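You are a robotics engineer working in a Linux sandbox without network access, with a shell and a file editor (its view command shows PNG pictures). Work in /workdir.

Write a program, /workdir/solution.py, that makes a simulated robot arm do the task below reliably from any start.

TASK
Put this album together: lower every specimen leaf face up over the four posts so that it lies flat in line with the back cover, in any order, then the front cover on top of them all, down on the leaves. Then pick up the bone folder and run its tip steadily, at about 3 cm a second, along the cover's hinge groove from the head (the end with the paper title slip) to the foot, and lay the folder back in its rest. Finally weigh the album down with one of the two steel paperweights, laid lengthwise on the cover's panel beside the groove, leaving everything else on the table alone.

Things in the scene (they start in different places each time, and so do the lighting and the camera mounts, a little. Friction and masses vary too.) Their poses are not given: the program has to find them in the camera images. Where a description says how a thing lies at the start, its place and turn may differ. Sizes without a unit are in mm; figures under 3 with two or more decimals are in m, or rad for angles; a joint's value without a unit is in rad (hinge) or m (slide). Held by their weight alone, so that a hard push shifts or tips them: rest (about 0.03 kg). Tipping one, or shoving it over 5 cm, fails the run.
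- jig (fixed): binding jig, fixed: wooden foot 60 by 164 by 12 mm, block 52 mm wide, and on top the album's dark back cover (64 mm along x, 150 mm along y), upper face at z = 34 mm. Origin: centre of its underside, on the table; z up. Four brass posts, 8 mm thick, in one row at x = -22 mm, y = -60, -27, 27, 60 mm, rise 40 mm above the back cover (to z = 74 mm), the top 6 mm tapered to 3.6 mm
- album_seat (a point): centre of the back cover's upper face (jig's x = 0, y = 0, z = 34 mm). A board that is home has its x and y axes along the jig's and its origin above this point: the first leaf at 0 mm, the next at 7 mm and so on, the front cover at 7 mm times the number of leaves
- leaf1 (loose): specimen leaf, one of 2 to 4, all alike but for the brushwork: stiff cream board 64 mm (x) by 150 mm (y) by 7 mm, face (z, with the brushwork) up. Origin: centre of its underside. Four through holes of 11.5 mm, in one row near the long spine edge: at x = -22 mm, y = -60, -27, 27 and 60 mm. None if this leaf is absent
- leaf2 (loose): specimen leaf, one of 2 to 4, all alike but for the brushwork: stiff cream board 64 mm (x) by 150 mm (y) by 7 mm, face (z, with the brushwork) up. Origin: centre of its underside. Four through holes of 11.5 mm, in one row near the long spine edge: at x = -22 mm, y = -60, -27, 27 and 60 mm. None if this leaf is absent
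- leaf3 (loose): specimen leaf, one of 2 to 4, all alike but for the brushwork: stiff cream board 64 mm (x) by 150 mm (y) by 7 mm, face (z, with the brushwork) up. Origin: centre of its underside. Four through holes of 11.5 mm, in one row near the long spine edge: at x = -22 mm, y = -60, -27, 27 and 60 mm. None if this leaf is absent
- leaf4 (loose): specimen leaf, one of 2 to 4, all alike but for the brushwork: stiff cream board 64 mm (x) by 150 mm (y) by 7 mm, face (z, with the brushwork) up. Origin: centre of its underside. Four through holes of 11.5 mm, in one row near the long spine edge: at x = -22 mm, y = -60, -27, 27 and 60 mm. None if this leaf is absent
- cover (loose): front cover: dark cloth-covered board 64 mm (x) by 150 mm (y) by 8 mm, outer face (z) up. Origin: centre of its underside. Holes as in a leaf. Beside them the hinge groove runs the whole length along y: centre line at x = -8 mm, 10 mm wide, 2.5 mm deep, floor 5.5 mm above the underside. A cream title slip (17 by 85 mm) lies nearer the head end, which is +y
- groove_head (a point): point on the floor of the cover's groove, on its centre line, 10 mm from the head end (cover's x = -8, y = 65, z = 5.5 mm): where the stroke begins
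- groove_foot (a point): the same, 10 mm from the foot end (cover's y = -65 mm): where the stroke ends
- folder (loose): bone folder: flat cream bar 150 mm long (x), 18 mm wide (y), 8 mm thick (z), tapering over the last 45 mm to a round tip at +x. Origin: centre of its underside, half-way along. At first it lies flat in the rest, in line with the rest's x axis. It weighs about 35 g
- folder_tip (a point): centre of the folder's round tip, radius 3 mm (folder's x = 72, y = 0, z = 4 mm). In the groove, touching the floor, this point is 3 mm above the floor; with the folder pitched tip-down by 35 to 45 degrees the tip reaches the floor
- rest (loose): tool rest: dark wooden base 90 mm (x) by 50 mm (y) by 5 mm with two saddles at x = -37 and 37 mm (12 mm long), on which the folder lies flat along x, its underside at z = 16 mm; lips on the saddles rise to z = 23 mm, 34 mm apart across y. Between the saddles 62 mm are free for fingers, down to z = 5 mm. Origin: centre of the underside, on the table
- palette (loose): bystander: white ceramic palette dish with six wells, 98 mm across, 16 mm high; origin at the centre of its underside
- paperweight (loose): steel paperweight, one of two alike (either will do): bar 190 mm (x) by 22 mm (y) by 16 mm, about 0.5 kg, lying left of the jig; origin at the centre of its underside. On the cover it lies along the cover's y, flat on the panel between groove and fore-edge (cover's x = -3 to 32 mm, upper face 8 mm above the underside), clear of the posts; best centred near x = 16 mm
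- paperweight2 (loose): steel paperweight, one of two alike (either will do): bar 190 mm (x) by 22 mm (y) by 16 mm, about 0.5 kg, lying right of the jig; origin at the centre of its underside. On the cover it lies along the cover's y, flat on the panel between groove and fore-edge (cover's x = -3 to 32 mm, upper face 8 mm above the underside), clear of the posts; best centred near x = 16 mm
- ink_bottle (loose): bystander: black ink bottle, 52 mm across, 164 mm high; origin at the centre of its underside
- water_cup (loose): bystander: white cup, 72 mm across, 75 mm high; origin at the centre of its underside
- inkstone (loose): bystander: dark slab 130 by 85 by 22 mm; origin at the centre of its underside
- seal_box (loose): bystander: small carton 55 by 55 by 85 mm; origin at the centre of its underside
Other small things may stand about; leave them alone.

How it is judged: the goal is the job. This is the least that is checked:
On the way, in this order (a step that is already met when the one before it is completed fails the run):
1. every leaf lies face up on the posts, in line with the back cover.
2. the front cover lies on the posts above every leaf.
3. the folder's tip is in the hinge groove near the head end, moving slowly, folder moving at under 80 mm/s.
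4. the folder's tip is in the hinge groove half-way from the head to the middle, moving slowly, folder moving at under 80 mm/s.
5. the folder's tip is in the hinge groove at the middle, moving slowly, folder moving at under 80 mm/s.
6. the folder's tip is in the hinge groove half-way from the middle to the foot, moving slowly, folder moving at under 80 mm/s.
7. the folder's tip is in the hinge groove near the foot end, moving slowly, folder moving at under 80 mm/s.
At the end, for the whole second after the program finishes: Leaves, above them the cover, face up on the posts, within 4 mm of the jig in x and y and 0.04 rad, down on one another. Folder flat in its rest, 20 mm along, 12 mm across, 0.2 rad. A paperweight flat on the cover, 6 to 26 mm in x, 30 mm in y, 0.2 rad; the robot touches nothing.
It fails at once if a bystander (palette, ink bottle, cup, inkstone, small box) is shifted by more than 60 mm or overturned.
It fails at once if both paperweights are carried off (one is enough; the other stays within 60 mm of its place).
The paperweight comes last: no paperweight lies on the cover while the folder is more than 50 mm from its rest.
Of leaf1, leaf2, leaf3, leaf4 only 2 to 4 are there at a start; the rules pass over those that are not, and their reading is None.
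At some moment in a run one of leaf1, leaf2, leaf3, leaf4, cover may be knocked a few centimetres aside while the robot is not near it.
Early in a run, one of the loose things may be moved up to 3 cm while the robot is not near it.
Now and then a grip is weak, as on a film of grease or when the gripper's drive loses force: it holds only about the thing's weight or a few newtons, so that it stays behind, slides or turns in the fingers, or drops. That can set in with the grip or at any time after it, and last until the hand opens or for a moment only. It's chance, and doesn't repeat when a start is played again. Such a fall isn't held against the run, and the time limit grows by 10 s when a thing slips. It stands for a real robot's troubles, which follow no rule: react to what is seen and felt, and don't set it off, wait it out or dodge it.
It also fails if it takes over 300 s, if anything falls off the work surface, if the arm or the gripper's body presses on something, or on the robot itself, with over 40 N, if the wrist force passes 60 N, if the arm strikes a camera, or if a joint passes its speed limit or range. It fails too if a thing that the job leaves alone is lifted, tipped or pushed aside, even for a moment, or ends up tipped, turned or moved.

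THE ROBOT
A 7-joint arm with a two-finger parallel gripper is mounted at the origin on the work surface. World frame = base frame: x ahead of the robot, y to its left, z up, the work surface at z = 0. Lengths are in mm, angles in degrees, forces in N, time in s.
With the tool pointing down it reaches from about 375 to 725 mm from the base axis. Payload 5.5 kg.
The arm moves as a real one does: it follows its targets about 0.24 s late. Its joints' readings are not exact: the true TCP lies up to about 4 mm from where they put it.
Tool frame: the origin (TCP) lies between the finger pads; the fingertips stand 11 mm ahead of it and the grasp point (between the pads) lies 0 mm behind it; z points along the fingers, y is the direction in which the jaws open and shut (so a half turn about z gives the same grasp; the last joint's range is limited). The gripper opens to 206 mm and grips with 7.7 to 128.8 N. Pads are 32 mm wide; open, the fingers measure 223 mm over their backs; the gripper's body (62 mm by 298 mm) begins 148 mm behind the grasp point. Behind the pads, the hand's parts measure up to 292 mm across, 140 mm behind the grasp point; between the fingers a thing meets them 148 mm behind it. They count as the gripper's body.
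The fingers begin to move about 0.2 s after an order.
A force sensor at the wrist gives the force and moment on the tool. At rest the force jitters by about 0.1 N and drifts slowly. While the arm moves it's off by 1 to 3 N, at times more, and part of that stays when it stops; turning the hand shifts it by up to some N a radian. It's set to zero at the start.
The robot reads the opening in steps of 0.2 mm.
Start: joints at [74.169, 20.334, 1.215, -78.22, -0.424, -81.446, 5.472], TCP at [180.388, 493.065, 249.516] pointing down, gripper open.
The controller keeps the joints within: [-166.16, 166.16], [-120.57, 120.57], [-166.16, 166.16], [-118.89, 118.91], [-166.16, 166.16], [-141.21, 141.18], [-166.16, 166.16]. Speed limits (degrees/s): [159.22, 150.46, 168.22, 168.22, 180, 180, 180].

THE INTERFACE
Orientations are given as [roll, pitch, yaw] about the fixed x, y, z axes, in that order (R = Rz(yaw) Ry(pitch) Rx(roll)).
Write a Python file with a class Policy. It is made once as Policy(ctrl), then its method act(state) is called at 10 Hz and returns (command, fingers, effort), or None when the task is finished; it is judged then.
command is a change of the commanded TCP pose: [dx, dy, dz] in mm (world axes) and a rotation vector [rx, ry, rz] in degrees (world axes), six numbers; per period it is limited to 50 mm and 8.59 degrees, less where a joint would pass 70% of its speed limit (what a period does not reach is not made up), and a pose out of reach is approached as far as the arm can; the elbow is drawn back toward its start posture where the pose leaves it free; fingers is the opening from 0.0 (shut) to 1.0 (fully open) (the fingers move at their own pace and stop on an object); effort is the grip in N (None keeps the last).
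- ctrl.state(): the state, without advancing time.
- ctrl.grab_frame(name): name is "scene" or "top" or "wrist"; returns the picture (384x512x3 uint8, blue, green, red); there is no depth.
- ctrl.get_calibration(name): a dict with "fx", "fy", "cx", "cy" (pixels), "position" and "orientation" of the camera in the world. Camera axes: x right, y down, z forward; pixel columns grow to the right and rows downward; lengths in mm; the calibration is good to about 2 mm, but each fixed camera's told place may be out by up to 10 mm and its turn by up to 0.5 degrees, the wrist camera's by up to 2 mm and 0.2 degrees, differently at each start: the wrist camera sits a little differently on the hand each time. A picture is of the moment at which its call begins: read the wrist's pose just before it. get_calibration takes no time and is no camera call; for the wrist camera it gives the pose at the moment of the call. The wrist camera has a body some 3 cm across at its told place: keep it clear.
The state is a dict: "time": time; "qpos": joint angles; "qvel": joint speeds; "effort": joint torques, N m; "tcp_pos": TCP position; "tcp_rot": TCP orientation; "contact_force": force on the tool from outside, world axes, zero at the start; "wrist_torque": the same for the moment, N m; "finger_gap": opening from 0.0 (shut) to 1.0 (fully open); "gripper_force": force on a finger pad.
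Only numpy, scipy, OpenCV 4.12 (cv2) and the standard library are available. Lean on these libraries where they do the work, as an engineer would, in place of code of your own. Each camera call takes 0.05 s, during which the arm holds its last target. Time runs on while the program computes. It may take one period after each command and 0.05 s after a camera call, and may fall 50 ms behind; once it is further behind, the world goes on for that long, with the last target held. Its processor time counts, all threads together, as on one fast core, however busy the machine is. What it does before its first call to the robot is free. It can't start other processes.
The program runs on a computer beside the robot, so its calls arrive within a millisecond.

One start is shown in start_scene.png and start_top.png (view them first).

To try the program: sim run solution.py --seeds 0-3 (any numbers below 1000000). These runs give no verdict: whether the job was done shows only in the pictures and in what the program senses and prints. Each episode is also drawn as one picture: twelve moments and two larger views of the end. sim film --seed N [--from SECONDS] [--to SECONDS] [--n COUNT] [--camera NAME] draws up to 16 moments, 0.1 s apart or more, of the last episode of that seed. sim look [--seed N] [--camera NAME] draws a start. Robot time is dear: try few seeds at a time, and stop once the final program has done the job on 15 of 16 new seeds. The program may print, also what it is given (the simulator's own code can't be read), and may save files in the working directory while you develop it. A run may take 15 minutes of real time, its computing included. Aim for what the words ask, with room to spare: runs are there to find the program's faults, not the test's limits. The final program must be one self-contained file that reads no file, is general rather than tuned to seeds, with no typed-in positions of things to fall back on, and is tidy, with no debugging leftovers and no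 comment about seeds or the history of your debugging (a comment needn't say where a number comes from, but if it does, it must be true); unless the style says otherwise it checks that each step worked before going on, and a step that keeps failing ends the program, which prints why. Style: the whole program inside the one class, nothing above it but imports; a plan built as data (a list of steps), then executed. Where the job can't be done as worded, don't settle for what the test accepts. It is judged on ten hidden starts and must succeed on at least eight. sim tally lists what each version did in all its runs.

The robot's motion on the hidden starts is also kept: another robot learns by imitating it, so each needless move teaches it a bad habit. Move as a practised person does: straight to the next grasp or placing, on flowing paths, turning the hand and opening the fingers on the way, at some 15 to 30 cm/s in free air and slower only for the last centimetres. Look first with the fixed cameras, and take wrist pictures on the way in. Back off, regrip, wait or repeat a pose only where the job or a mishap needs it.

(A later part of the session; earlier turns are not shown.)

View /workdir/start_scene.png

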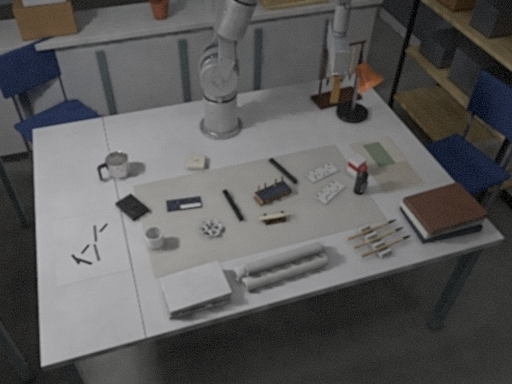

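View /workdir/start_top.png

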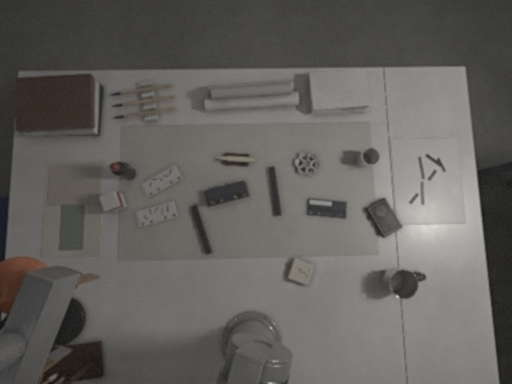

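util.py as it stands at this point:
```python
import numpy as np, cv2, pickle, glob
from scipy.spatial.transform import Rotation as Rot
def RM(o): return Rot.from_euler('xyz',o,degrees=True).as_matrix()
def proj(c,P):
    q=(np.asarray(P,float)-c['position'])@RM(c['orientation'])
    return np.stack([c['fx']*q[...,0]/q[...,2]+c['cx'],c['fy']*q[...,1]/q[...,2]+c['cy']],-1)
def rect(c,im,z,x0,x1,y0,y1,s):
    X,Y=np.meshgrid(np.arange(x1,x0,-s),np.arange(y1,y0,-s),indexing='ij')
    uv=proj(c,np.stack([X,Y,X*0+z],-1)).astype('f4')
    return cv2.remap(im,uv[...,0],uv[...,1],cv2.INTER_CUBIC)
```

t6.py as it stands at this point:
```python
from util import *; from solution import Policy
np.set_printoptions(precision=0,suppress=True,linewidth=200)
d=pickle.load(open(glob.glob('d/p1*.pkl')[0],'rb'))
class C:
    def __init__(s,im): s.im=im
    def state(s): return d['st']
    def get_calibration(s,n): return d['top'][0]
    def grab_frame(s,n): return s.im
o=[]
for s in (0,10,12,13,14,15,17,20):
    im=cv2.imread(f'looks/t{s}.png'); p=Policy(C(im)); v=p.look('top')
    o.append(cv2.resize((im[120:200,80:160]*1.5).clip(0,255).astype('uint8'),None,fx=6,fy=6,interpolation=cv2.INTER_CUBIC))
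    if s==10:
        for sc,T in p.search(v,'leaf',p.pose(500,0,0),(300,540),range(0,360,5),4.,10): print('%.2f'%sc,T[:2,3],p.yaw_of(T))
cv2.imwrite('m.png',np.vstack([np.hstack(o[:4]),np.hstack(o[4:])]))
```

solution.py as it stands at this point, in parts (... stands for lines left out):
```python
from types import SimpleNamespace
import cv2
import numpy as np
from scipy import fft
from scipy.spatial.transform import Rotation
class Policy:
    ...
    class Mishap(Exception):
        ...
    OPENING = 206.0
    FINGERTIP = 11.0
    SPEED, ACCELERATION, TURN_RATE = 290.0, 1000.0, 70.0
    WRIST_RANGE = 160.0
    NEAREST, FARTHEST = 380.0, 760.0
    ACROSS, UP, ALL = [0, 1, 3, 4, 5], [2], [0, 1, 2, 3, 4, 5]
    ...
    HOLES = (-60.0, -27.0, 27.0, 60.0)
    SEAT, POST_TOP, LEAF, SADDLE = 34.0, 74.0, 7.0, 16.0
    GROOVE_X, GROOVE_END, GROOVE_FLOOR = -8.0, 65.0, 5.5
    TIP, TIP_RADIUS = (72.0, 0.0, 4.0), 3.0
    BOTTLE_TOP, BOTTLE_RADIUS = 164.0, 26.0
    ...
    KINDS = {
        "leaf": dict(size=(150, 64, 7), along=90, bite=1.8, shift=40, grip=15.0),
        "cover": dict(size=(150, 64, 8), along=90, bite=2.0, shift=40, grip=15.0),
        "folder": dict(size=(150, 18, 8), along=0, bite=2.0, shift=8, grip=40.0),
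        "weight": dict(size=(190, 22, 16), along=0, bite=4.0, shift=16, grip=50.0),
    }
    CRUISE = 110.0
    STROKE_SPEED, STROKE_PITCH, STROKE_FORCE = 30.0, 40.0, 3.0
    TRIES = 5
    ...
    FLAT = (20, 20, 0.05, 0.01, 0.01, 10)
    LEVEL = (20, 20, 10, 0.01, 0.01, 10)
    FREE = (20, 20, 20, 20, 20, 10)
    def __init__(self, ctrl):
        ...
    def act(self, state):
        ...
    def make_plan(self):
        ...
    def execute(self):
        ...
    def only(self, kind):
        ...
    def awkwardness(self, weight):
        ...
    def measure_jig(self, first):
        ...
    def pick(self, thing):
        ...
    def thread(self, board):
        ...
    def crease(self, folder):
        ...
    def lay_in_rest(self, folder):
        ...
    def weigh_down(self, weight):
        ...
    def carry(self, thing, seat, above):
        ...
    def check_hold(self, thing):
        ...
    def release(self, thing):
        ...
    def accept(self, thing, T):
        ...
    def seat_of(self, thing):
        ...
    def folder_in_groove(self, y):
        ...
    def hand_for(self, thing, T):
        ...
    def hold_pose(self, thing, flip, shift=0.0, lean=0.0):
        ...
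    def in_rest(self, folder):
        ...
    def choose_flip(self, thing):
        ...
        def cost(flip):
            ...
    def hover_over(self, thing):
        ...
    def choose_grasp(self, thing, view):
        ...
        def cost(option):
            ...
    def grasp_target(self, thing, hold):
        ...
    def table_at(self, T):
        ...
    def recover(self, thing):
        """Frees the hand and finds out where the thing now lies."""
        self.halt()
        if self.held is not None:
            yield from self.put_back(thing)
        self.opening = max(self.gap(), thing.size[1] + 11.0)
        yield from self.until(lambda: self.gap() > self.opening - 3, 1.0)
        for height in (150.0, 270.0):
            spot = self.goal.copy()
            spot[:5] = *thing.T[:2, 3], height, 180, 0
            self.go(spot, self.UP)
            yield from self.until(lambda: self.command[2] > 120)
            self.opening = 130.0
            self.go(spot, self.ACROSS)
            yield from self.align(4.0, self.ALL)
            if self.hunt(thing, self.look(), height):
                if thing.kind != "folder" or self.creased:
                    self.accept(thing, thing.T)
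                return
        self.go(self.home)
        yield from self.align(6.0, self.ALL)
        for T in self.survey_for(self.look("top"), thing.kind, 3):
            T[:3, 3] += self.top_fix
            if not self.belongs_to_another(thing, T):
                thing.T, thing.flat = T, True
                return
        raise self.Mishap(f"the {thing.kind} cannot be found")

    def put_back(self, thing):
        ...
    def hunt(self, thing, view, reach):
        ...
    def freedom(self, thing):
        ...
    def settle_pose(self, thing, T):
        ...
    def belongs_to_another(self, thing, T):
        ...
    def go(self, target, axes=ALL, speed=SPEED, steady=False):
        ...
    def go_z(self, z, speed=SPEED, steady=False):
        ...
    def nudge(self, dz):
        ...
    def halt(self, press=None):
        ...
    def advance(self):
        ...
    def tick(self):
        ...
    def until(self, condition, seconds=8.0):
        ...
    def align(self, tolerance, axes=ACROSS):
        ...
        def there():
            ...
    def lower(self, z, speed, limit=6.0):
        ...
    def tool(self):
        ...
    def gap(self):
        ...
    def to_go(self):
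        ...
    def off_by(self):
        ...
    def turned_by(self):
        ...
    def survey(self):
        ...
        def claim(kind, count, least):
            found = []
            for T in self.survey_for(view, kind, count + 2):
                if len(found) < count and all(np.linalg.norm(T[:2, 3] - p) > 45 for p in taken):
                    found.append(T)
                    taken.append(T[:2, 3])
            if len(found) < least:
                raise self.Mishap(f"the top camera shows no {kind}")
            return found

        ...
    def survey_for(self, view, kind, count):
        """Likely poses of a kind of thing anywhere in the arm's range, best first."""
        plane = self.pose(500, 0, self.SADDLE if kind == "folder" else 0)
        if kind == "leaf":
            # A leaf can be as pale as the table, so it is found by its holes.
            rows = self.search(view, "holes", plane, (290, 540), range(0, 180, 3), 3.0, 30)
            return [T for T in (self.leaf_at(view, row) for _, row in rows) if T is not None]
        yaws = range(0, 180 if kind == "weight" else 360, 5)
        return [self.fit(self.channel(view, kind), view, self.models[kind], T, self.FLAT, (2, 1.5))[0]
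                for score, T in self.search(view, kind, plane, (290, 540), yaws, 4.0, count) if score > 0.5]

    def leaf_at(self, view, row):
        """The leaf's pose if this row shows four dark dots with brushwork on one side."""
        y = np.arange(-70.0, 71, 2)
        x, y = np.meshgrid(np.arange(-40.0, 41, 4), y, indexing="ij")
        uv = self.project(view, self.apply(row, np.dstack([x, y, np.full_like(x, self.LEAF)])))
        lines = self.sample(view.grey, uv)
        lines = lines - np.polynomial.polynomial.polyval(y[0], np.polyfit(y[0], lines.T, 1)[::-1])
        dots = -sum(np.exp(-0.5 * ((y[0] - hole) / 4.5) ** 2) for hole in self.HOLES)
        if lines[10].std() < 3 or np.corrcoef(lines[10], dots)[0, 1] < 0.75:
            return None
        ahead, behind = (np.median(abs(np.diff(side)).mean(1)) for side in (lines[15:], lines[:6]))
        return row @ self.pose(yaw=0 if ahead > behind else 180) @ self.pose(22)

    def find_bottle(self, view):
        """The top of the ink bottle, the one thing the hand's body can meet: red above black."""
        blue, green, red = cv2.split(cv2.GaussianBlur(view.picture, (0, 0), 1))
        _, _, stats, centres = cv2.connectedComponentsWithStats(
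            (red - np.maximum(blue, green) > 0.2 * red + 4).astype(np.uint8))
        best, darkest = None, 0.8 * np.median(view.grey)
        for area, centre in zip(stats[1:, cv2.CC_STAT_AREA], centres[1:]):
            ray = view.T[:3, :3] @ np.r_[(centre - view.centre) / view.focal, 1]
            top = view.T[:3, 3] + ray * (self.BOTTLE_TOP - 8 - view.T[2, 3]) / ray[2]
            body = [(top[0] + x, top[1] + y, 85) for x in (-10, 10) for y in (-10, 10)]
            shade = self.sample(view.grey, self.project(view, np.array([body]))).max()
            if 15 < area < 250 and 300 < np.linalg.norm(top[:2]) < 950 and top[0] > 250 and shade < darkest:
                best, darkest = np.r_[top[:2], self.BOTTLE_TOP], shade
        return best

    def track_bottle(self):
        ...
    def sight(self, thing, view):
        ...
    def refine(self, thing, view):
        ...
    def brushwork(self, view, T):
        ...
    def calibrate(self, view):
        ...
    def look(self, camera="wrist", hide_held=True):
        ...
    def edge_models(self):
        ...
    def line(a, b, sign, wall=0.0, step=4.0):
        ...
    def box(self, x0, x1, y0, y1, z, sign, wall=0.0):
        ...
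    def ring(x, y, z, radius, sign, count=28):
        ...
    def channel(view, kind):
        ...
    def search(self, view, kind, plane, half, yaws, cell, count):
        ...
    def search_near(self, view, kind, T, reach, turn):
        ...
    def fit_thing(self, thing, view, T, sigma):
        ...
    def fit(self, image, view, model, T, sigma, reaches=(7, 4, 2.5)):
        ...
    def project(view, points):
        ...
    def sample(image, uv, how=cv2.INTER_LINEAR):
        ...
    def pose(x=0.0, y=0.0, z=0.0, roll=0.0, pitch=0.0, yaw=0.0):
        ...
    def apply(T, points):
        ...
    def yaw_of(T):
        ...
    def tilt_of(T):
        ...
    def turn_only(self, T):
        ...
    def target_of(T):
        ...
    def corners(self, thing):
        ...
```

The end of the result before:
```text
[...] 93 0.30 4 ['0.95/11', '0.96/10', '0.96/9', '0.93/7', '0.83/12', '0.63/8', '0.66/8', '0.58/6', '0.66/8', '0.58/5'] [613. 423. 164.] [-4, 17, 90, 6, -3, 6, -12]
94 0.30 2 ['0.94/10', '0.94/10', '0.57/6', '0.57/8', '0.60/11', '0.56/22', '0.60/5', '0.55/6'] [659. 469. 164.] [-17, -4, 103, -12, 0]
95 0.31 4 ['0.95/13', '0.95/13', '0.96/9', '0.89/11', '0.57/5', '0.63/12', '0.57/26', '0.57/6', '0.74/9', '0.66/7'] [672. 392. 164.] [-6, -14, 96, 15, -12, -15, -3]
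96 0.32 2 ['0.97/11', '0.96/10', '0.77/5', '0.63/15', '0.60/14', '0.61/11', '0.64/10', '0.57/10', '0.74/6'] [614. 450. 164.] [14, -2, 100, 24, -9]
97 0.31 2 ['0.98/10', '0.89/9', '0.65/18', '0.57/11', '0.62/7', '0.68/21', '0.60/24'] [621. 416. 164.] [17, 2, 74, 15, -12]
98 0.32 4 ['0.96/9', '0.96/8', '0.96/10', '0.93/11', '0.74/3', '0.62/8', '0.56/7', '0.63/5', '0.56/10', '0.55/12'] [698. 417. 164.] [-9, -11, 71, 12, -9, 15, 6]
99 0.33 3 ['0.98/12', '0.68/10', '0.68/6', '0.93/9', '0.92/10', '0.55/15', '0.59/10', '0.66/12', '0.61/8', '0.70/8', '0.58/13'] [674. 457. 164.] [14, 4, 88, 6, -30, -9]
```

```bash
cd /workdir; python3 - <<'E'
s=open('solution.py').read()
def rep(a,b):
    global s
    assert s.count(a)==1,(s.count(a),a); s=s.replace(a,b)
i=s.index('            rows = self.search(view, "holes"'); j=s.index('        yaws = range(0, 180 if kind')
s=s[:i]+'''            poses = []
            for _, row in self.search(view, "holes", plane, (290, 540), range(0, 180, 3), 3.0, 40):
                row, _ = self.fit(view.grey, view, self.models["holes"], row, self.FLAT, (1.5, 1.5))
                ways = [row @ self.pose(yaw=yaw) @ self.pose(22) for yaw in (0, 180)]
                poses.append(max(((self.leafiness(view, T), T) for T in ways), key=lambda p: p[0]))
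            return [T for score, T in sorted(poses, key=lambda p: -p[0]) if score > 0.68]
'''+s[j:]
i=s.index('    def leaf_at('); j=s.index('    def find_bottle(')
s=s[:i]+'''    def leafiness(self, view, T):
        """How well a pose shows a blank face with four dark dots, and brushwork beside them."""
        x, y = np.meshgrid(np.arange(-26.0, 27, 2), np.arange(-68.0, 69, 2))
        uv = self.project(view, self.apply(T, np.dstack([x, y, np.full_like(x, self.LEAF)])))
        face = np.log(self.sample(view.grey, uv) + 10)
        dots = -sum(np.exp(-0.5 * ((x + 22) ** 2 + (y - hole) ** 2) / 4.8 ** 2) for hole in self.HOLES)
        blank = (x < -9) | (abs(y) > 63)
        shading = np.c_[x[blank], y[blank], np.ones(blank.sum())]
        seen, ideal = (a[blank] - shading @ np.linalg.lstsq(shading, a[blank])[0] for a in (face, dots))
        brushed = abs(np.diff(face[10:-10, 14:-2], axis=0)).mean()
        return np.corrcoef(seen, ideal)[0, 1] * min(1.0, brushed / 0.014)

'''+s[j:]
open('solution.py','w').write(s)
E
cat > t6.py <<'E'
from util import *; from solution import Policy
np.set_printoptions(precision=0,suppress=True,linewidth=200)
d=pickle.load(open(glob.glob('d/p1*.pkl')[0],'rb'))
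class C:
    def __init__(s,im): s.im=im
    def state(s): return d['st']
    def get_calibration(s,n): return d['top'][0]
    def grab_frame(s,n): return s.im
for s in range(100):
    im=cv2.imread(f'looks/t{s}.png'); p=Policy(C(im)); L=[]; f=p.leafiness
    def g(v,T):
        r=f(v,T); L.append((r,len(L)//2,p.yaw_of(T))); return r
    p.leafiness=g; p.survey(); L.sort(reverse=True)
    print(s,sum(t.kind=='leaf' for t in p.things),' '.join('%.2f(%d,%d)'%l for l in L[:6]))
E
python3 t6.py
```

```text
0 4 0.98(3,15) 0.97(1,-4) 0.95(2,14) 0.93(0,2) 0.73(0,-177) 0.55(28,97)
1 3 0.95(0,3) 0.95(1,-15) 0.92(2,-9) 0.63(16,5) 0.53(26,-78) 0.46(23,8)
2 3 0.94(0,-22) 0.94(1,-10) 0.90(3,-5) 0.57(15,-6) 0.54(32,-103) 0.48(28,28)
3 3 0.94(2,-2) 0.93(0,31) 0.85(5,10) 0.62(20,27) 0.59(26,55) 0.46(34,-128)
4 4 0.96(0,-5) 0.95(1,-9) 0.91(3,-3) 0.84(2,17) 0.61(34,-31) 0.56(6,-108)
5 3 0.96(0,-8) 0.96(2,-3) 0.96(1,7) 0.63(4,82) 0.49(15,-141) 0.47(12,-158)
6 4 0.96(0,-2) 0.95(2,-18) 0.94(3,-14) 0.88(1,-7) 0.57(12,53) 0.54(36,-82)
7 4 0.97(2,-25) 0.95(0,36) 0.94(1,8) 0.79(3,3) 0.51(29,79) 0.48(14,131)
8 4 0.98(1,4) 0.98(3,-3) 0.95(0,24) 0.93(2,-2) 0.84(3,176) 0.61(35,85)
9 3 0.95(2,22) 0.94(3,23) 0.93(1,7) 0.55(29,-62) 0.54(22,-98) 0.49(7,86)
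10 4 0.94(2,7) 0.93(1,-2) 0.87(0,14) 0.85(3,-23) 0.57(35,-18) 0.51(36,-80)
11 2 0.96(0,1) 0.94(1,-12) 0.58(29,-120) 0.58(27,-65) 0.54(26,-116) 0.51(6,-133)
12 3 0.97(0,15) 0.96(1,-19) 0.95(2,-9) 0.48(6,-172) 0.47(17,154) 0.46(34,134)
13 3 0.96(0,12) 0.94(2,12) 0.91(3,14) 0.55(35,35) 0.50(13,-174) 0.50(33,-105)
14 4 0.97(1,-20) 0.96(0,-3) 0.95(2,10) 0.93(3,19) 0.61(33,21) 0.51(37,-68)
15 3 0.96(0,4) 0.94(1,18) 0.93(2,13) 0.54(38,-101) 0.46(30,-39) 0.44(8,-164)
16 4 0.98(0,-14) 0.97(1,-8) 0.97(3,6) 0.84(4,4) 0.55(31,-85) 0.50(37,8)
17 3 0.91(0,1) 0.90(3,-1) 0.77(1,-8) 0.56(32,-75) 0.49(8,54) 0.46(13,161)
18 4 0.96(0,7) 0.94(1,-20) 0.92(2,-18) 0.90(3,-13) 0.55(1,159) 0.55(38,29)
19 3 0.96(1,0) 0.96(0,2) 0.82(6,17) 0.61(32,-21) 0.59(6,-162) 0.56(3,89)
20 3 0.97(0,-3) 0.92(2,-3) 0.92(1,2) 0.50(23,96) 0.48(39,-143) 0.47(7,73)
21 2 0.94(0,21) 0.93(1,19) 0.55(31,46) 0.48(24,152) 0.47(12,-95) 0.37(21,-41)
22 4 0.97(0,0) 0.96(1,20) 0.95(4,28) 0.88(2,15) 0.58(13,118) 0.58(36,-76)
23 4 0.96(0,1) 0.94(6,24) 0.93(1,3) 0.93(2,-8) 0.56(3,85) 0.55(30,-96)
Traceback (most recent call last):
  File "/workdir/t6.py", line 13, in <module>
    p.leafiness=g; p.survey(); L.sort(reverse=True)
                   ~~~~~~~~^^
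  File "/workdir/solution.py", line 638, in survey
    found = {kind: claim(kind, count, least) for kind, count, least in
                   ~~~~~^^^^^^^^^^^^^^^^^^^^
  File "/workdir/solution.py", line 635, in claim
    raise self.Mishap(f"the top camera shows no {kind}")
solution.Policy.Mishap: the top camera shows no leaf
```

```bash
cd /workdir; python3 - <<'E'
s=open('solution.py').read()
def rep(a,b):
    global s
    assert s.count(a)==1,(s.count(a),a); s=s.replace(a,b)
i=s.index('        if kind == "leaf":\n            # A leaf can'); j=s.index('    def leafiness(')
s=s[:i]+'''        yaws = range(0, 180 if kind == "weight" else 360, 5)
        found = [(score, self.fit(self.channel(view, kind), view, self.models[kind], T, self.FLAT, (2, 1.5))[0])
                 for score, T in self.search(view, kind, plane, (290, 540), yaws, 4.0, count)]
        if kind != "leaf":
            return [T for score, T in found if score > 0.5]
        # A leaf can be as pale as the table, so rows of holes are tried as well.
        poses = [T for _, T in found]
        for _, row in self.search(view, "holes", plane, (290, 540), range(0, 180, 3), 3.0, 40):
            row, _ = self.fit(view.grey, view, self.models["holes"], row, self.FLAT, (1.5, 1.5))
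            poses += [row @ self.pose(yaw=yaw) @ self.pose(22) for yaw in (0, 180)]
        found = sorted(((self.leafiness(view, T), T) for T in poses), key=lambda f: -f[0])
        return [T for score, T in found if score > 0.72]

'''+s[j:]
rep("all(np.linalg.norm(T[:2, 3] - p) > 45 for p in taken)","all(np.linalg.norm(T[:2, 3] - p) > 50 for p in taken)")
open('solution.py','w').write(s)
E
cat >> t6.py <<'E'
E
python3 - <<'E'
s=open('/workdir/t6.py').read()
s=s[:s.index('    def g(')]+'''    def g(v,T):
        r=f(v,T); L.append((r,len(L),T)); return r
    p.leafiness=g; p.survey(); L.sort(key=lambda l:-l[0]); K=[]
    for l in L:
        if all(np.linalg.norm(l[2][:2,3]-k[2][:2,3])>50 for k in K): K.append(l)
    n=sum(t.kind=='leaf' for t in p.things)
    print(s,n,'%.2f | %.2f'%(K[n-1][0],K[n][0]),[round(p.yaw_of(k[2])) for k in K[:n] if abs(p.yaw_of(k[2]))>37], p.bottle is None, end=' ;; ' if s%3<2 else '\\n')
'''
open('/workdir/t6.py','w').write(s)
E
python3 t6.py; wc -l solution.py
```

```text
0 4 0.94 | 0.55 [] False ;; 1 3 0.92 | 0.53 [] False ;; 2 3 0.90 | 0.54 [] False
3 3 0.85 | 0.46 [] False ;; 4 4 0.84 | 0.56 [] False ;; 5 3 0.96 | 0.63 [] False
6 4 0.89 | 0.57 [] False ;; 7 4 0.79 | 0.51 [] False ;; 8 4 0.93 | 0.61 [] False
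9 3 0.93 | 0.55 [] False ;; 10 4 0.87 | 0.51 [] False ;; 11 2 0.94 | 0.58 [] False
12 3 0.96 | 0.48 [] False ;; 13 3 0.92 | 0.50 [] False ;; 14 4 0.93 | 0.51 [] False
15 3 0.93 | 0.54 [] False ;; 16 4 0.84 | 0.55 [] False ;; 17 3 0.77 | 0.56 [] False
18 4 0.90 | 0.55 [] False ;; 19 3 0.82 | 0.56 [] False ;; 20 3 0.92 | 0.50 [] False
21 2 0.94 | 0.47 [] False ;; 22 4 0.88 | 0.58 [] False ;; 23 4 0.93 | 0.56 [] False
962 solution.py
Traceback (most recent call last):
  File "/workdir/t6.py", line 13, in <module>
    p.leafiness=g; p.survey(); L.sort(key=lambda l:-l[0]); K=[]
                   ~~~~~~~~^^
  File "/workdir/solution.py", line 638, in survey
    found = {kind: claim(kind, count, least) for kind, count, least in
                   ~~~~~^^^^^^^^^^^^^^^^^^^^
  File "/workdir/solution.py", line 635, in claim
    raise self.Mishap(f"the top camera shows no {kind}")
solution.Policy.Mishap: the top camera shows no leaf
```

```bash
cd /workdir; cat > t7.py <<'E'
exec(open('t6.py').read().split('for s in range')[0])
import sys
o=[]
for s in map(int,sys.argv[1:]):
    im=cv2.imread(f'looks/t{s}.png'); p=Policy(C(im)); v=p.look('top')
    row=[]
    for sc,T in p.search(v,'leaf',p.pose(500,0,0),(290,540),range(0,360,5),4.,4):
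        T,_=p.fit(v.grey,v,p.models['leaf'],T,p.FLAT,(2,1.5))
        x,y=np.meshgrid(np.arange(-50,50,.4),np.arange(-90,90,.4))
        r=p.sample(v.picture,p.project(v,p.apply(T,np.dstack([x,y,x*0+7]))),cv2.INTER_CUBIC)
        r=(r*1.3).clip(0,255).astype('uint8'); cv2.rectangle(r,(45,37),(205,412),(0,0,255)); cv2.putText(r,'%d %.2f %.2f'%(s,sc,p.leafiness(v,T)),(0,20),0,.7,(0,0,255)); row.append(r)
    o.append(np.hstack(row))
cv2.imwrite('m.png',np.vstack([np.hstack(o[i:i+2]) for i in range(0,len(o),2)]))
E
python3 t7.py 24 17 7 19
```

View /workdir/m.png

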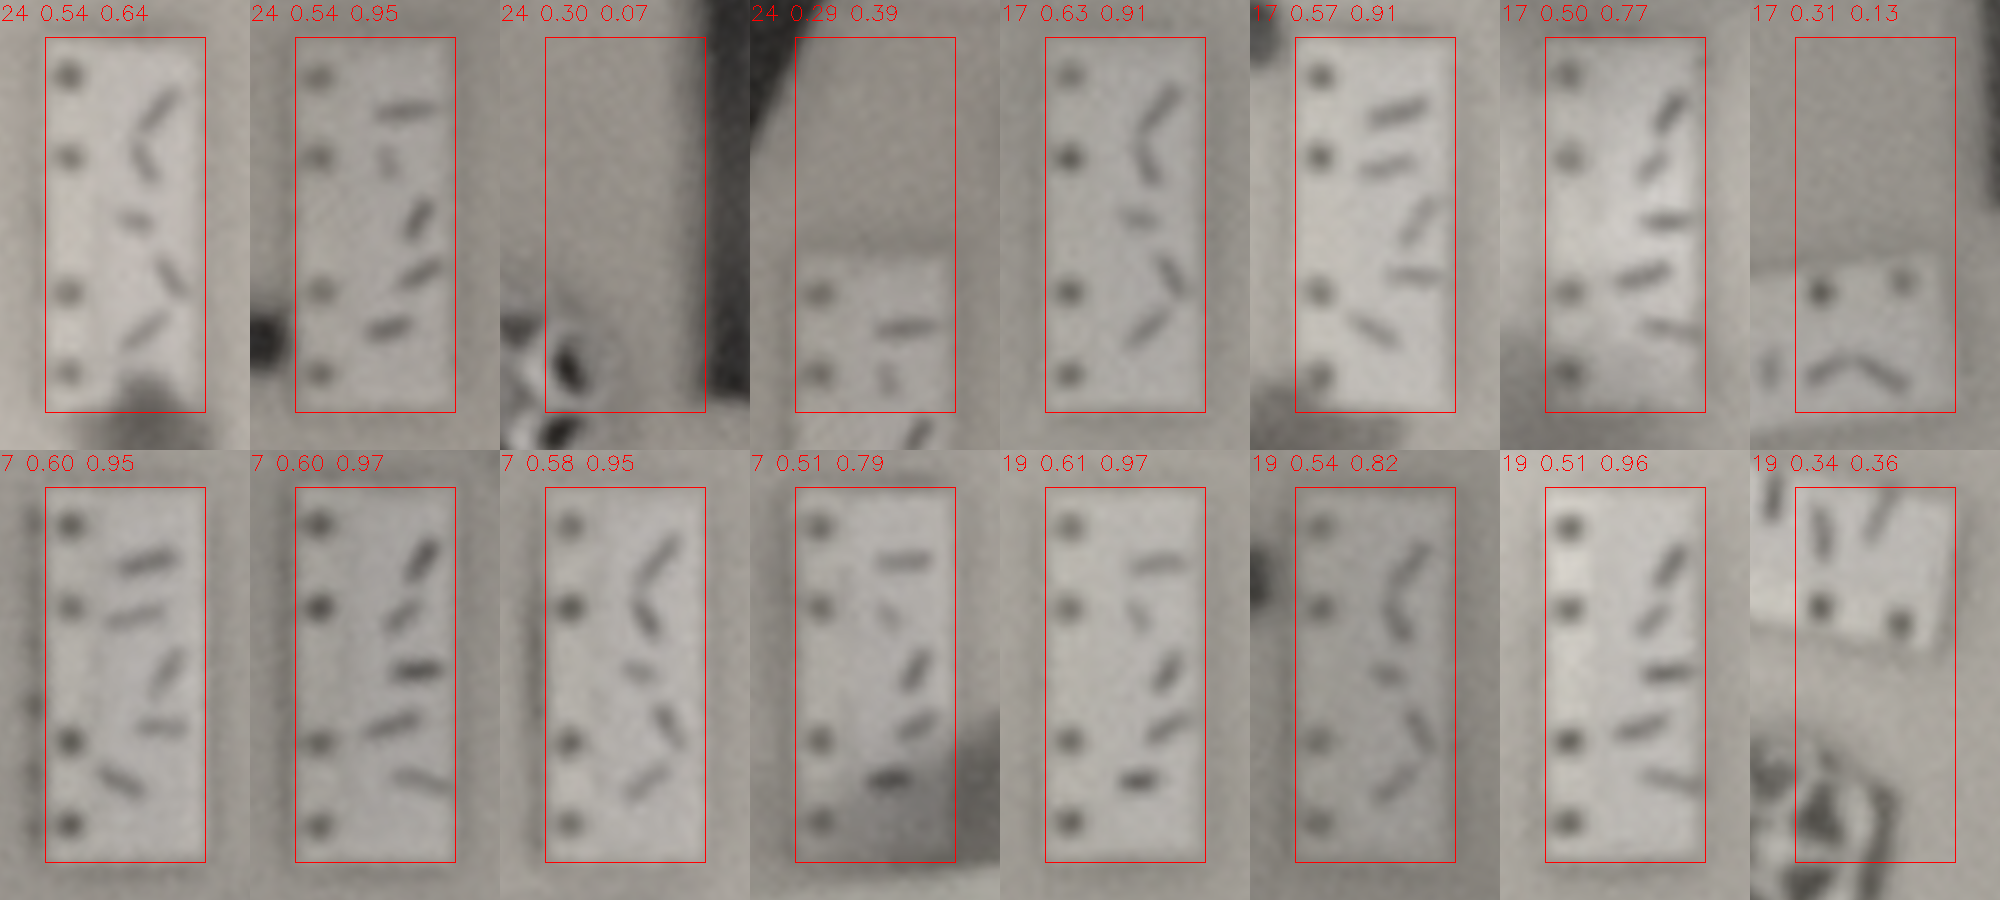

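```bash
cd /workdir; python3 - <<'E'
s=open('solution.py').read()
i=s.index('        x, y = np.meshgrid(np.arange(-26.0, 27, 2)'); j=s.index('    def find_bottle(')
s=s[:i]+'''        x, y = np.meshgrid(np.arange(-44.0, 45, 2), np.arange(-86.0, 87, 2))
        uv = self.project(view, self.apply(T, np.dstack([x, y, np.full_like(x, self.LEAF)])))
        marks = cv2.morphologyEx(np.log(self.sample(view.grey, uv) + 10), cv2.MORPH_BLACKHAT,
                                 cv2.getStructuringElement(cv2.MORPH_ELLIPSE, (11, 11)))
        dots = sum(np.exp(-0.5 * ((x + 22) ** 2 + (y - hole) ** 2) / 4.5 ** 2) for hole in self.HOLES)
        blank = (abs(x) < 27) & (abs(y) < 69) & ((x < -9) | (abs(y) > 63))
        brushed = marks[(x > 0) & (x < 25) & (abs(y) < 55)].std()
        return np.corrcoef(marks[blank], dots[blank])[0, 1] * min(1.0, brushed / 0.03)

'''+s[j:]
s=s.replace("for score, T in found if score > 0.72]","for score, T in found if score > 0.75]")
open('solution.py','w').write(s)
E
python3 t6.py
```

```text
0 4 0.94 | 0.59 [] False ;; 1 3 0.92 | 0.52 [] False ;; 2 3 0.92 | 0.65 [] False
3 4 0.76 | 0.57 [] False ;; 4 4 0.92 | 0.60 [] False ;; 5 3 0.96 | 0.69 [] False
6 4 0.95 | 0.78 [] False ;; 7 4 0.93 | 0.55 [] False ;; 8 4 0.93 | 0.56 [] False
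9 3 0.93 | 0.62 [] False ;; 10 4 0.92 | 0.62 [] False ;; 11 2 0.96 | 0.64 [] False
12 3 0.95 | 0.59 [] False ;; 13 3 0.93 | 0.66 [] False ;; 14 4 0.90 | 0.64 [] False
15 3 0.92 | 0.73 [] False ;; 16 4 0.93 | 0.65 [] False ;; 17 3 0.94 | 0.55 [] False
18 4 0.87 | 0.61 [] False ;; 19 3 0.95 | 0.73 [] False ;; 20 3 0.93 | 0.52 [] False
21 2 0.92 | 0.65 [] False ;; 22 4 0.94 | 0.69 [] False ;; 23 4 0.88 | 0.59 [] False
24 2 0.95 | 0.57 [] False ;; 25 3 0.88 | 0.63 [] False ;; 26 2 0.92 | 0.54 [] False
27 2 0.94 | 0.63 [] False ;; 28 2 0.89 | 0.64 [] False ;; 29 2 0.95 | 0.54 [] False
30 2 0.97 | 0.63 [] False ;; 31 2 0.96 | 0.67 [] False ;; 32 3 0.96 | 0.64 [] False
33 4 0.90 | 0.62 [] False ;; 34 3 0.91 | 0.62 [] False ;; 35 4 0.97 | 0.65 [] False
36 3 0.88 | 0.62 [] False ;; 37 4 0.96 | 0.65 [] False ;; 38 3 0.90 | 0.73 [] False
39 3 0.90 | 0.65 [] False ;; 40 3 0.92 | 0.56 [] False ;; 41 3 0.93 | 0.61 [] False
42 3 0.92 | 0.57 [] False ;; 43 3 0.86 | 0.65 [] False ;; 44 3 0.94 | 0.66 [] False
45 2 0.90 | 0.64 [] False ;; 46 4 0.94 | 0.66 [] False ;; 47 4 0.91 | 0.71 [] False
48 3 0.94 | 0.60 [] False ;; 49 3 0.88 | 0.54 [] False ;; 50 4 0.96 | 0.68 [] False
51 2 0.94 | 0.61 [] False ;; 52 3 0.94 | 0.63 [] False ;; 53 3 0.90 | 0.56 [] False
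54 2 0.97 | 0.68 [] False ;; 55 4 0.91 | 0.70 [] False ;; 56 2 0.95 | 0.60 [] False
57 3 0.94 | 0.61 [] False ;; 58 2 0.86 | 0.57 [] False ;; 59 2 0.93 | 0.59 [] True
60 3 0.94 | 0.57 [] False ;; 61 3 0.94 | 0.51 [] False ;; 62 2 0.94 | 0.66 [] False
63 4 0.92 | 0.61 [] False ;; 64 3 0.95 | 0.60 [] False ;; 65 3 0.94 | 0.61 [] False
66 4 0.95 | 0.80 [] False ;; 67 3 0.94 | 0.62 [] False ;; 68 4 0.93 | 0.65 [] False
69 3 0.86 | 0.62 [] False ;; 70 2 0.96 | 0.52 [] False ;; 71 2 0.96 | 0.56 [] False
72 2 0.95 | 0.65 [] False ;; 73 4 0.91 | 0.55 [] False ;; 74 3 0.96 | 0.66 [] False
75 3 0.85 | 0.60 [] False ;; 76 3 0.94 | 0.61 [] False ;; 77 3 0.93 | 0.66 [] False
78 3 0.96 | 0.70 [] False ;; 79 4 0.94 | 0.62 [] False ;; 80 4 0.88 | 0.64 [] False
81 4 0.93 | 0.63 [] False ;; 82 3 0.93 | 0.60 [] False ;; 83 3 0.91 | 0.69 [] False
84 2 0.93 | 0.63 [] False ;; 85 2 0.91 | 0.68 [] False ;; 86 2 0.96 | 0.62 [] False
87 4 0.96 | 0.59 [] False ;; 88 2 0.95 | 0.63 [] False ;; 89 2 0.96 | 0.68 [] False
90 3 0.93 | 0.60 [] False ;; 91 4 0.95 | 0.68 [] False ;; 92 4 0.90 | 0.59 [] False
93 4 0.92 | 0.68 [] False ;; 94 2 0.92 | 0.60 [] False ;; 95 4 0.94 | 0.66 [] False
96 2 0.93 | 0.57 [] False ;; 97 2 0.97 | 0.60 [] False ;; 98 4 0.95 | 0.68 [] False
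99 4 0.91 | 0.72 [] False ;;
```

```bash
cd /workdir; python3 - <<'E'
s=open('solution.py').read()
def rep(a,b):
    global s
    assert s.count(a)==1,(s.count(a),a); s=s.replace(a,b)
rep('''        return np.corrcoef(marks[blank], dots[blank])[0, 1] * min(1.0, brushed / 0.03)
''','''        depths = [marks[(x == -22) & (abs(y - hole) < 2)].max() for hole in self.HOLES]
        return (np.corrcoef(marks[blank], dots[blank])[0, 1] * min(1.0, brushed / 0.03)
                * min(1.0, min(depths) / 0.12))
''')
open('solution.py','w').write(s)
E
python3 t6.py | tr ';' '\n' | grep '|' | awk '{print $3,$5,$1}' > x.txt; sort -n x.txt | head -5; sort -k2 -n x.txt | tail -8
cat > devtail.py <<'E'

import pickle, time as _t
_P=Policy
class Policy(_P):
    def __init__(s,ctrl):
        np.set_printoptions(precision=2,suppress=True,linewidth=200)
        s.log=[]; s.pics=[]; s.lines=[]; s.cpu=[]
        super().__init__(ctrl)
    def say(s,*a): s.lines.append('%.1f '%s.state['time']+' '.join(map(str,a)))
    def act(s,st):
        t=_t.process_time()
        try: r=super().act(st)
        except Exception:
            import traceback; traceback.print_exc(); r=None
        s.log.append((st,s.sent.copy(),s.opening,_t.process_time()-t))
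        if s.log[-1][3]>.12: s.say('CPU %.2f'%s.log[-1][3])
        if r is None or st['time']>290:
            name='d/r%d.pkl'%int(_t.time()*1000%1e9); print(name)
            pickle.dump((s.log,s.pics,s.lines),open(name,'wb')); return None
        return r
    def look(s,camera='wrist',hide_held=True):
        st=s.ctrl.state(); c=s.ctrl.get_calibration(camera)
        v=super().look(camera,hide_held); s.pics.append((camera,st,c,v.picture.astype('uint8'),v.fix,[])); return v
    def fit(s,image,view,model,T,sigma,reaches=(7,4,2.5)):
        import sys
        T1,q=super().fit(image,view,model,T,sigma,reaches)
        f=sys._getframe(1); n=f.f_code.co_name
        if n=='fit_thing': n=f.f_back.f_code.co_name
        if n=='<listcomp>': n=f.f_back.f_back.f_code.co_name
        if n not in('survey_for','hunt','claim','calibrate'):
            s.say('   fit',n,'#%d'%(len(s.pics)-1),'q %.2f'%q,T1[:3,3],'yaw %.2f tilt %.1f'%(s.yaw_of(T1),s.tilt_of(T1)),'d',(np.linalg.inv(T)@T1)[:3,3],'rel',s.apply(np.linalg.inv(view.tool),T1[:3,3]))
            s.pics[-1][5].append((n,s.project(view,s.apply(T1,model[:,:3]))))
        if n=='calibrate': s.say('   cal q %.2f gap %.1f'%(q,view.gap),view.fix-s.apply(np.linalg.inv(view.tool),T1[:3,3]))
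        return T1,q
    def make_plan(s):
        s.say('bottle',s.bottle,'jig',s.jig[:3,3],[(t.kind,t.T[:2,3].round(),round(s.yaw_of(t.T))) for t in s.things])
        return super().make_plan()
    def pick(s,t): s.say('PICK',t.kind); yield from super().pick(t)
    def carry(s,t,*a): s.say('CARRY',t.kind); yield from super().carry(t,*a)
    def recover(s,t): s.say('RECOVER',t.kind); yield from super().recover(t); s.say('found',t.T[:3,3],s.yaw_of(t.T),s.tilt_of(t.T),t.done)
    def choose_grasp(s,t,v):
        h=super().choose_grasp(t,v); s.say('   hold',h[:3,3],'lean %.0f'%np.degrees(np.arccos(-h[2,2]))); return h
    def lower(s,z,*a):
        n=len(s.log); r=yield from super().lower(z,*a)
        F=np.array([l[0]['contact_force'] for l in s.log[n:]]+[s.state['contact_force']])
        s.say('   lower left %.1f'%r,'dF',abs(F-F[0]).max(0),'err',(s.state['tcp_pos']-s.goal[:3])); return r
    def accept(s,t,T):
        off=np.linalg.inv(s.seat_of(t))@T; r=super().accept(t,T); s.say('   accept',r,off[:3,3],'yaw %.2f tilt %.1f'%(s.yaw_of(off),s.tilt_of(off))); return r
E
cat > run.sh <<'E'
cat solution.py devtail.py $2 > dev.py; sim run dev.py --seeds $1
E
cat > show.py <<'E'
import pickle,sys,glob,os,cv2,numpy as np
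f=sys.argv[1] if len(sys.argv)>1 and sys.argv[1]!='-' else max(glob.glob('d/r*.pkl'),key=os.path.getmtime)
log,pics,lines=pickle.load(open(f,'rb'))
np.set_printoptions(precision=1,suppress=True,linewidth=200)
if len(sys.argv)<3: print('\n'.join(lines))
elif sys.argv[2]=='log':
    for st,c,o,cpu in log:
        if float(sys.argv[3])<=st['time']<=float(sys.argv[4]): print('%.2f'%st['time'],c,st['tcp_pos']-c[:3],st['contact_force'],'%.0f %.1f %.1f'%(o,st['finger_gap']*206,st['gripper_force']),(st['wrist_torque']*100).round(1))
else:
    ims=[]
    for i in map(int,sys.argv[2:]):
        cam,st,c,im,fix,fits=pics[i]; im=cv2.resize((im*1.2).clip(0,255).astype('uint8'),None,fx=1.25,fy=1.25,interpolation=cv2.INTER_CUBIC)
        for n,uv in fits[-1:]:
            for p in uv: cv2.circle(im,tuple(np.round((p+.5)*1.25-.5).astype(int)),0,(0,0,255))
        cv2.putText(im,'#%d %.1f %s'%(i,st['time'],fits[-1][0] if fits else ''),(0,20),0,.7,(0,0,255)); ims.append(im)
    while len(ims)%3: ims.append(ims[0]*0)
    cv2.imwrite('m.png',np.vstack([np.hstack(ims[i:i+3]) for i in range(0,len(ims),3)]))
E
sh run.sh 0; python3 show.py
```

```text
0.77 0.52 2
0.82 0.38 25
0.84 0.15 17
0.84 0.40 9
0.85 0.39 4
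0.88 0.51 23
0.77 0.52 2
0.90 0.61 18
0.91 0.68 3
0.95 0.69 6
0.96 0.69 16
0.93 0.71 20
0.92 0.73 19
seed 0: stopped at 55.84 s: the force at the wrist passed 60 N (55.84 s, 0.63 s of it while the program computed)
  peaks (forces smoothed over 0.04 s; joint_speed as a share of its limit): {'wrist_N': 60.11, 'joint_speed': 0.32}
  printed:
    19.5 s: thread leaf: it does not lie as it should
    45.2 s: crease folder: it has turned in the fingers
    55.8 s: pick folder: the fingers closed to 2 mm
seed 0 drawn, picture: /workdir/pics/film_3_0.png
1 run
Traceback (most recent call last):
  File "/workdir/t6.py", line 13, in <module>
    p.leafiness=g; p.survey(); L.sort(key=lambda l:-l[0]); K=[]
                   ~~~~~~~~^^
  File "/workdir/solution.py", line 638, in survey
    found = {kind: claim(kind, count, least) for kind, count, least in
                   ~~~~~^^^^^^^^^^^^^^^^^^^^
  File "/workdir/solution.py", line 635, in claim
    raise self.Mishap(f"the top camera shows no {kind}")
solution.Policy.Mishap: the top camera shows no leaf
Traceback (most recent call last):
  File "/workdir/show.py", line 2, in <module>
    f=sys.argv[1] if len(sys.argv)>1 and sys.argv[1]!='-' else max(glob.glob('d/r*.pkl'),key=os.path.getmtime)
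                                                               ~~~^^^^^^^^^^^^^^^^^^^^^^^^^^^^^^^^^^^^^^^^^^^^
ValueError: max() iterable argument is empty
```

```bash
cd /workdir; python3 - <<'E'
s=open('solution.py').read()
def rep(a,b):
    global s
    assert s.count(a)==1,(s.count(a),a); s=s.replace(a,b)
rep('''        depths = [marks[(x == -22) & (abs(y - hole) < 2)].max() for hole in self.HOLES]
        return (np.corrcoef(marks[blank], dots[blank])[0, 1] * min(1.0, brushed / 0.03)
                * min(1.0, min(depths) / 0.12))
''','''        return np.corrcoef(marks[blank], dots[blank])[0, 1] * min(1.0, brushed / 0.03)
''')
rep('''        poses = [T for _, T in found]
''','''        found = [(self.leafiness(view, T) + 0.15 * (score > 0.44), T) for score, T in found]
''')
rep('''            poses += [row @ self.pose(yaw=yaw) @ self.pose(22) for yaw in (0, 180)]
        found = sorted(((self.leafiness(view, T), T) for T in poses), key=lambda f: -f[0])
        return [T for score, T in found if score > 0.75]''','''            for yaw in (0, 180):
                T = row @ self.pose(yaw=yaw) @ self.pose(22)
                found.append((self.leafiness(view, T), T))
        return [T for score, T in sorted(found, key=lambda f: -f[0]) if score > 0.82]''')
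open('solution.py','w').write(s)
s=open('devtail.py').read()
rep('''        if r is None or st['time']>290:
            name='d/r%d.pkl'%int(_t.time()*1000%1e9); print(name)
            pickle.dump((s.log,s.pics,s.lines),open(name,'wb')); return None
''','''        pickle.dump((s.log[s.k[0]:],s.pics[s.k[1]:],s.lines[s.k[2]:]),s.f); s.f.flush(); s.k=len(s.log),len(s.pics),len(s.lines)
''')
rep("s.cpu=[]","s.k=0,0,0; name='d/r%d.pkl'%int(_t.time()*1000%1e9); print(name); s.f=open(name,'wb')")
open('devtail.py','w').write(s)
s=open('show.py').read()
rep("log,pics,lines=pickle.load(open(f,'rb'))","from util import load; log,pics,lines=load(f)")
open('show.py','w').write(s)
open('util.py','a').write('''
def load(f):
    h=open(f,'rb'); A=[[],[],[]]
    while 1:
        try: c=pickle.load(h)
        except Exception: return A
        for a,b in zip(A,c): a+=b
''')
E
python3 t6.py | tr ';' '\n' | grep '|' | awk '{print $3,$5,$1}' > x.txt; sort -n x.txt | head -3; sort -k2 -n x.txt | tail -4; sim film --seed 0 --from 41 --to 56 --n 16 --camera wrist
```

View /workdir/pics/film_3_0.png

```text
0.85 0.60 75
0.86 0.57 58
0.86 0.62 69
0.95 0.73 19
0.86 0.76 3
0.95 0.78 6
0.95 0.80 66
picture: /workdir/pics/part_0_0.png
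```

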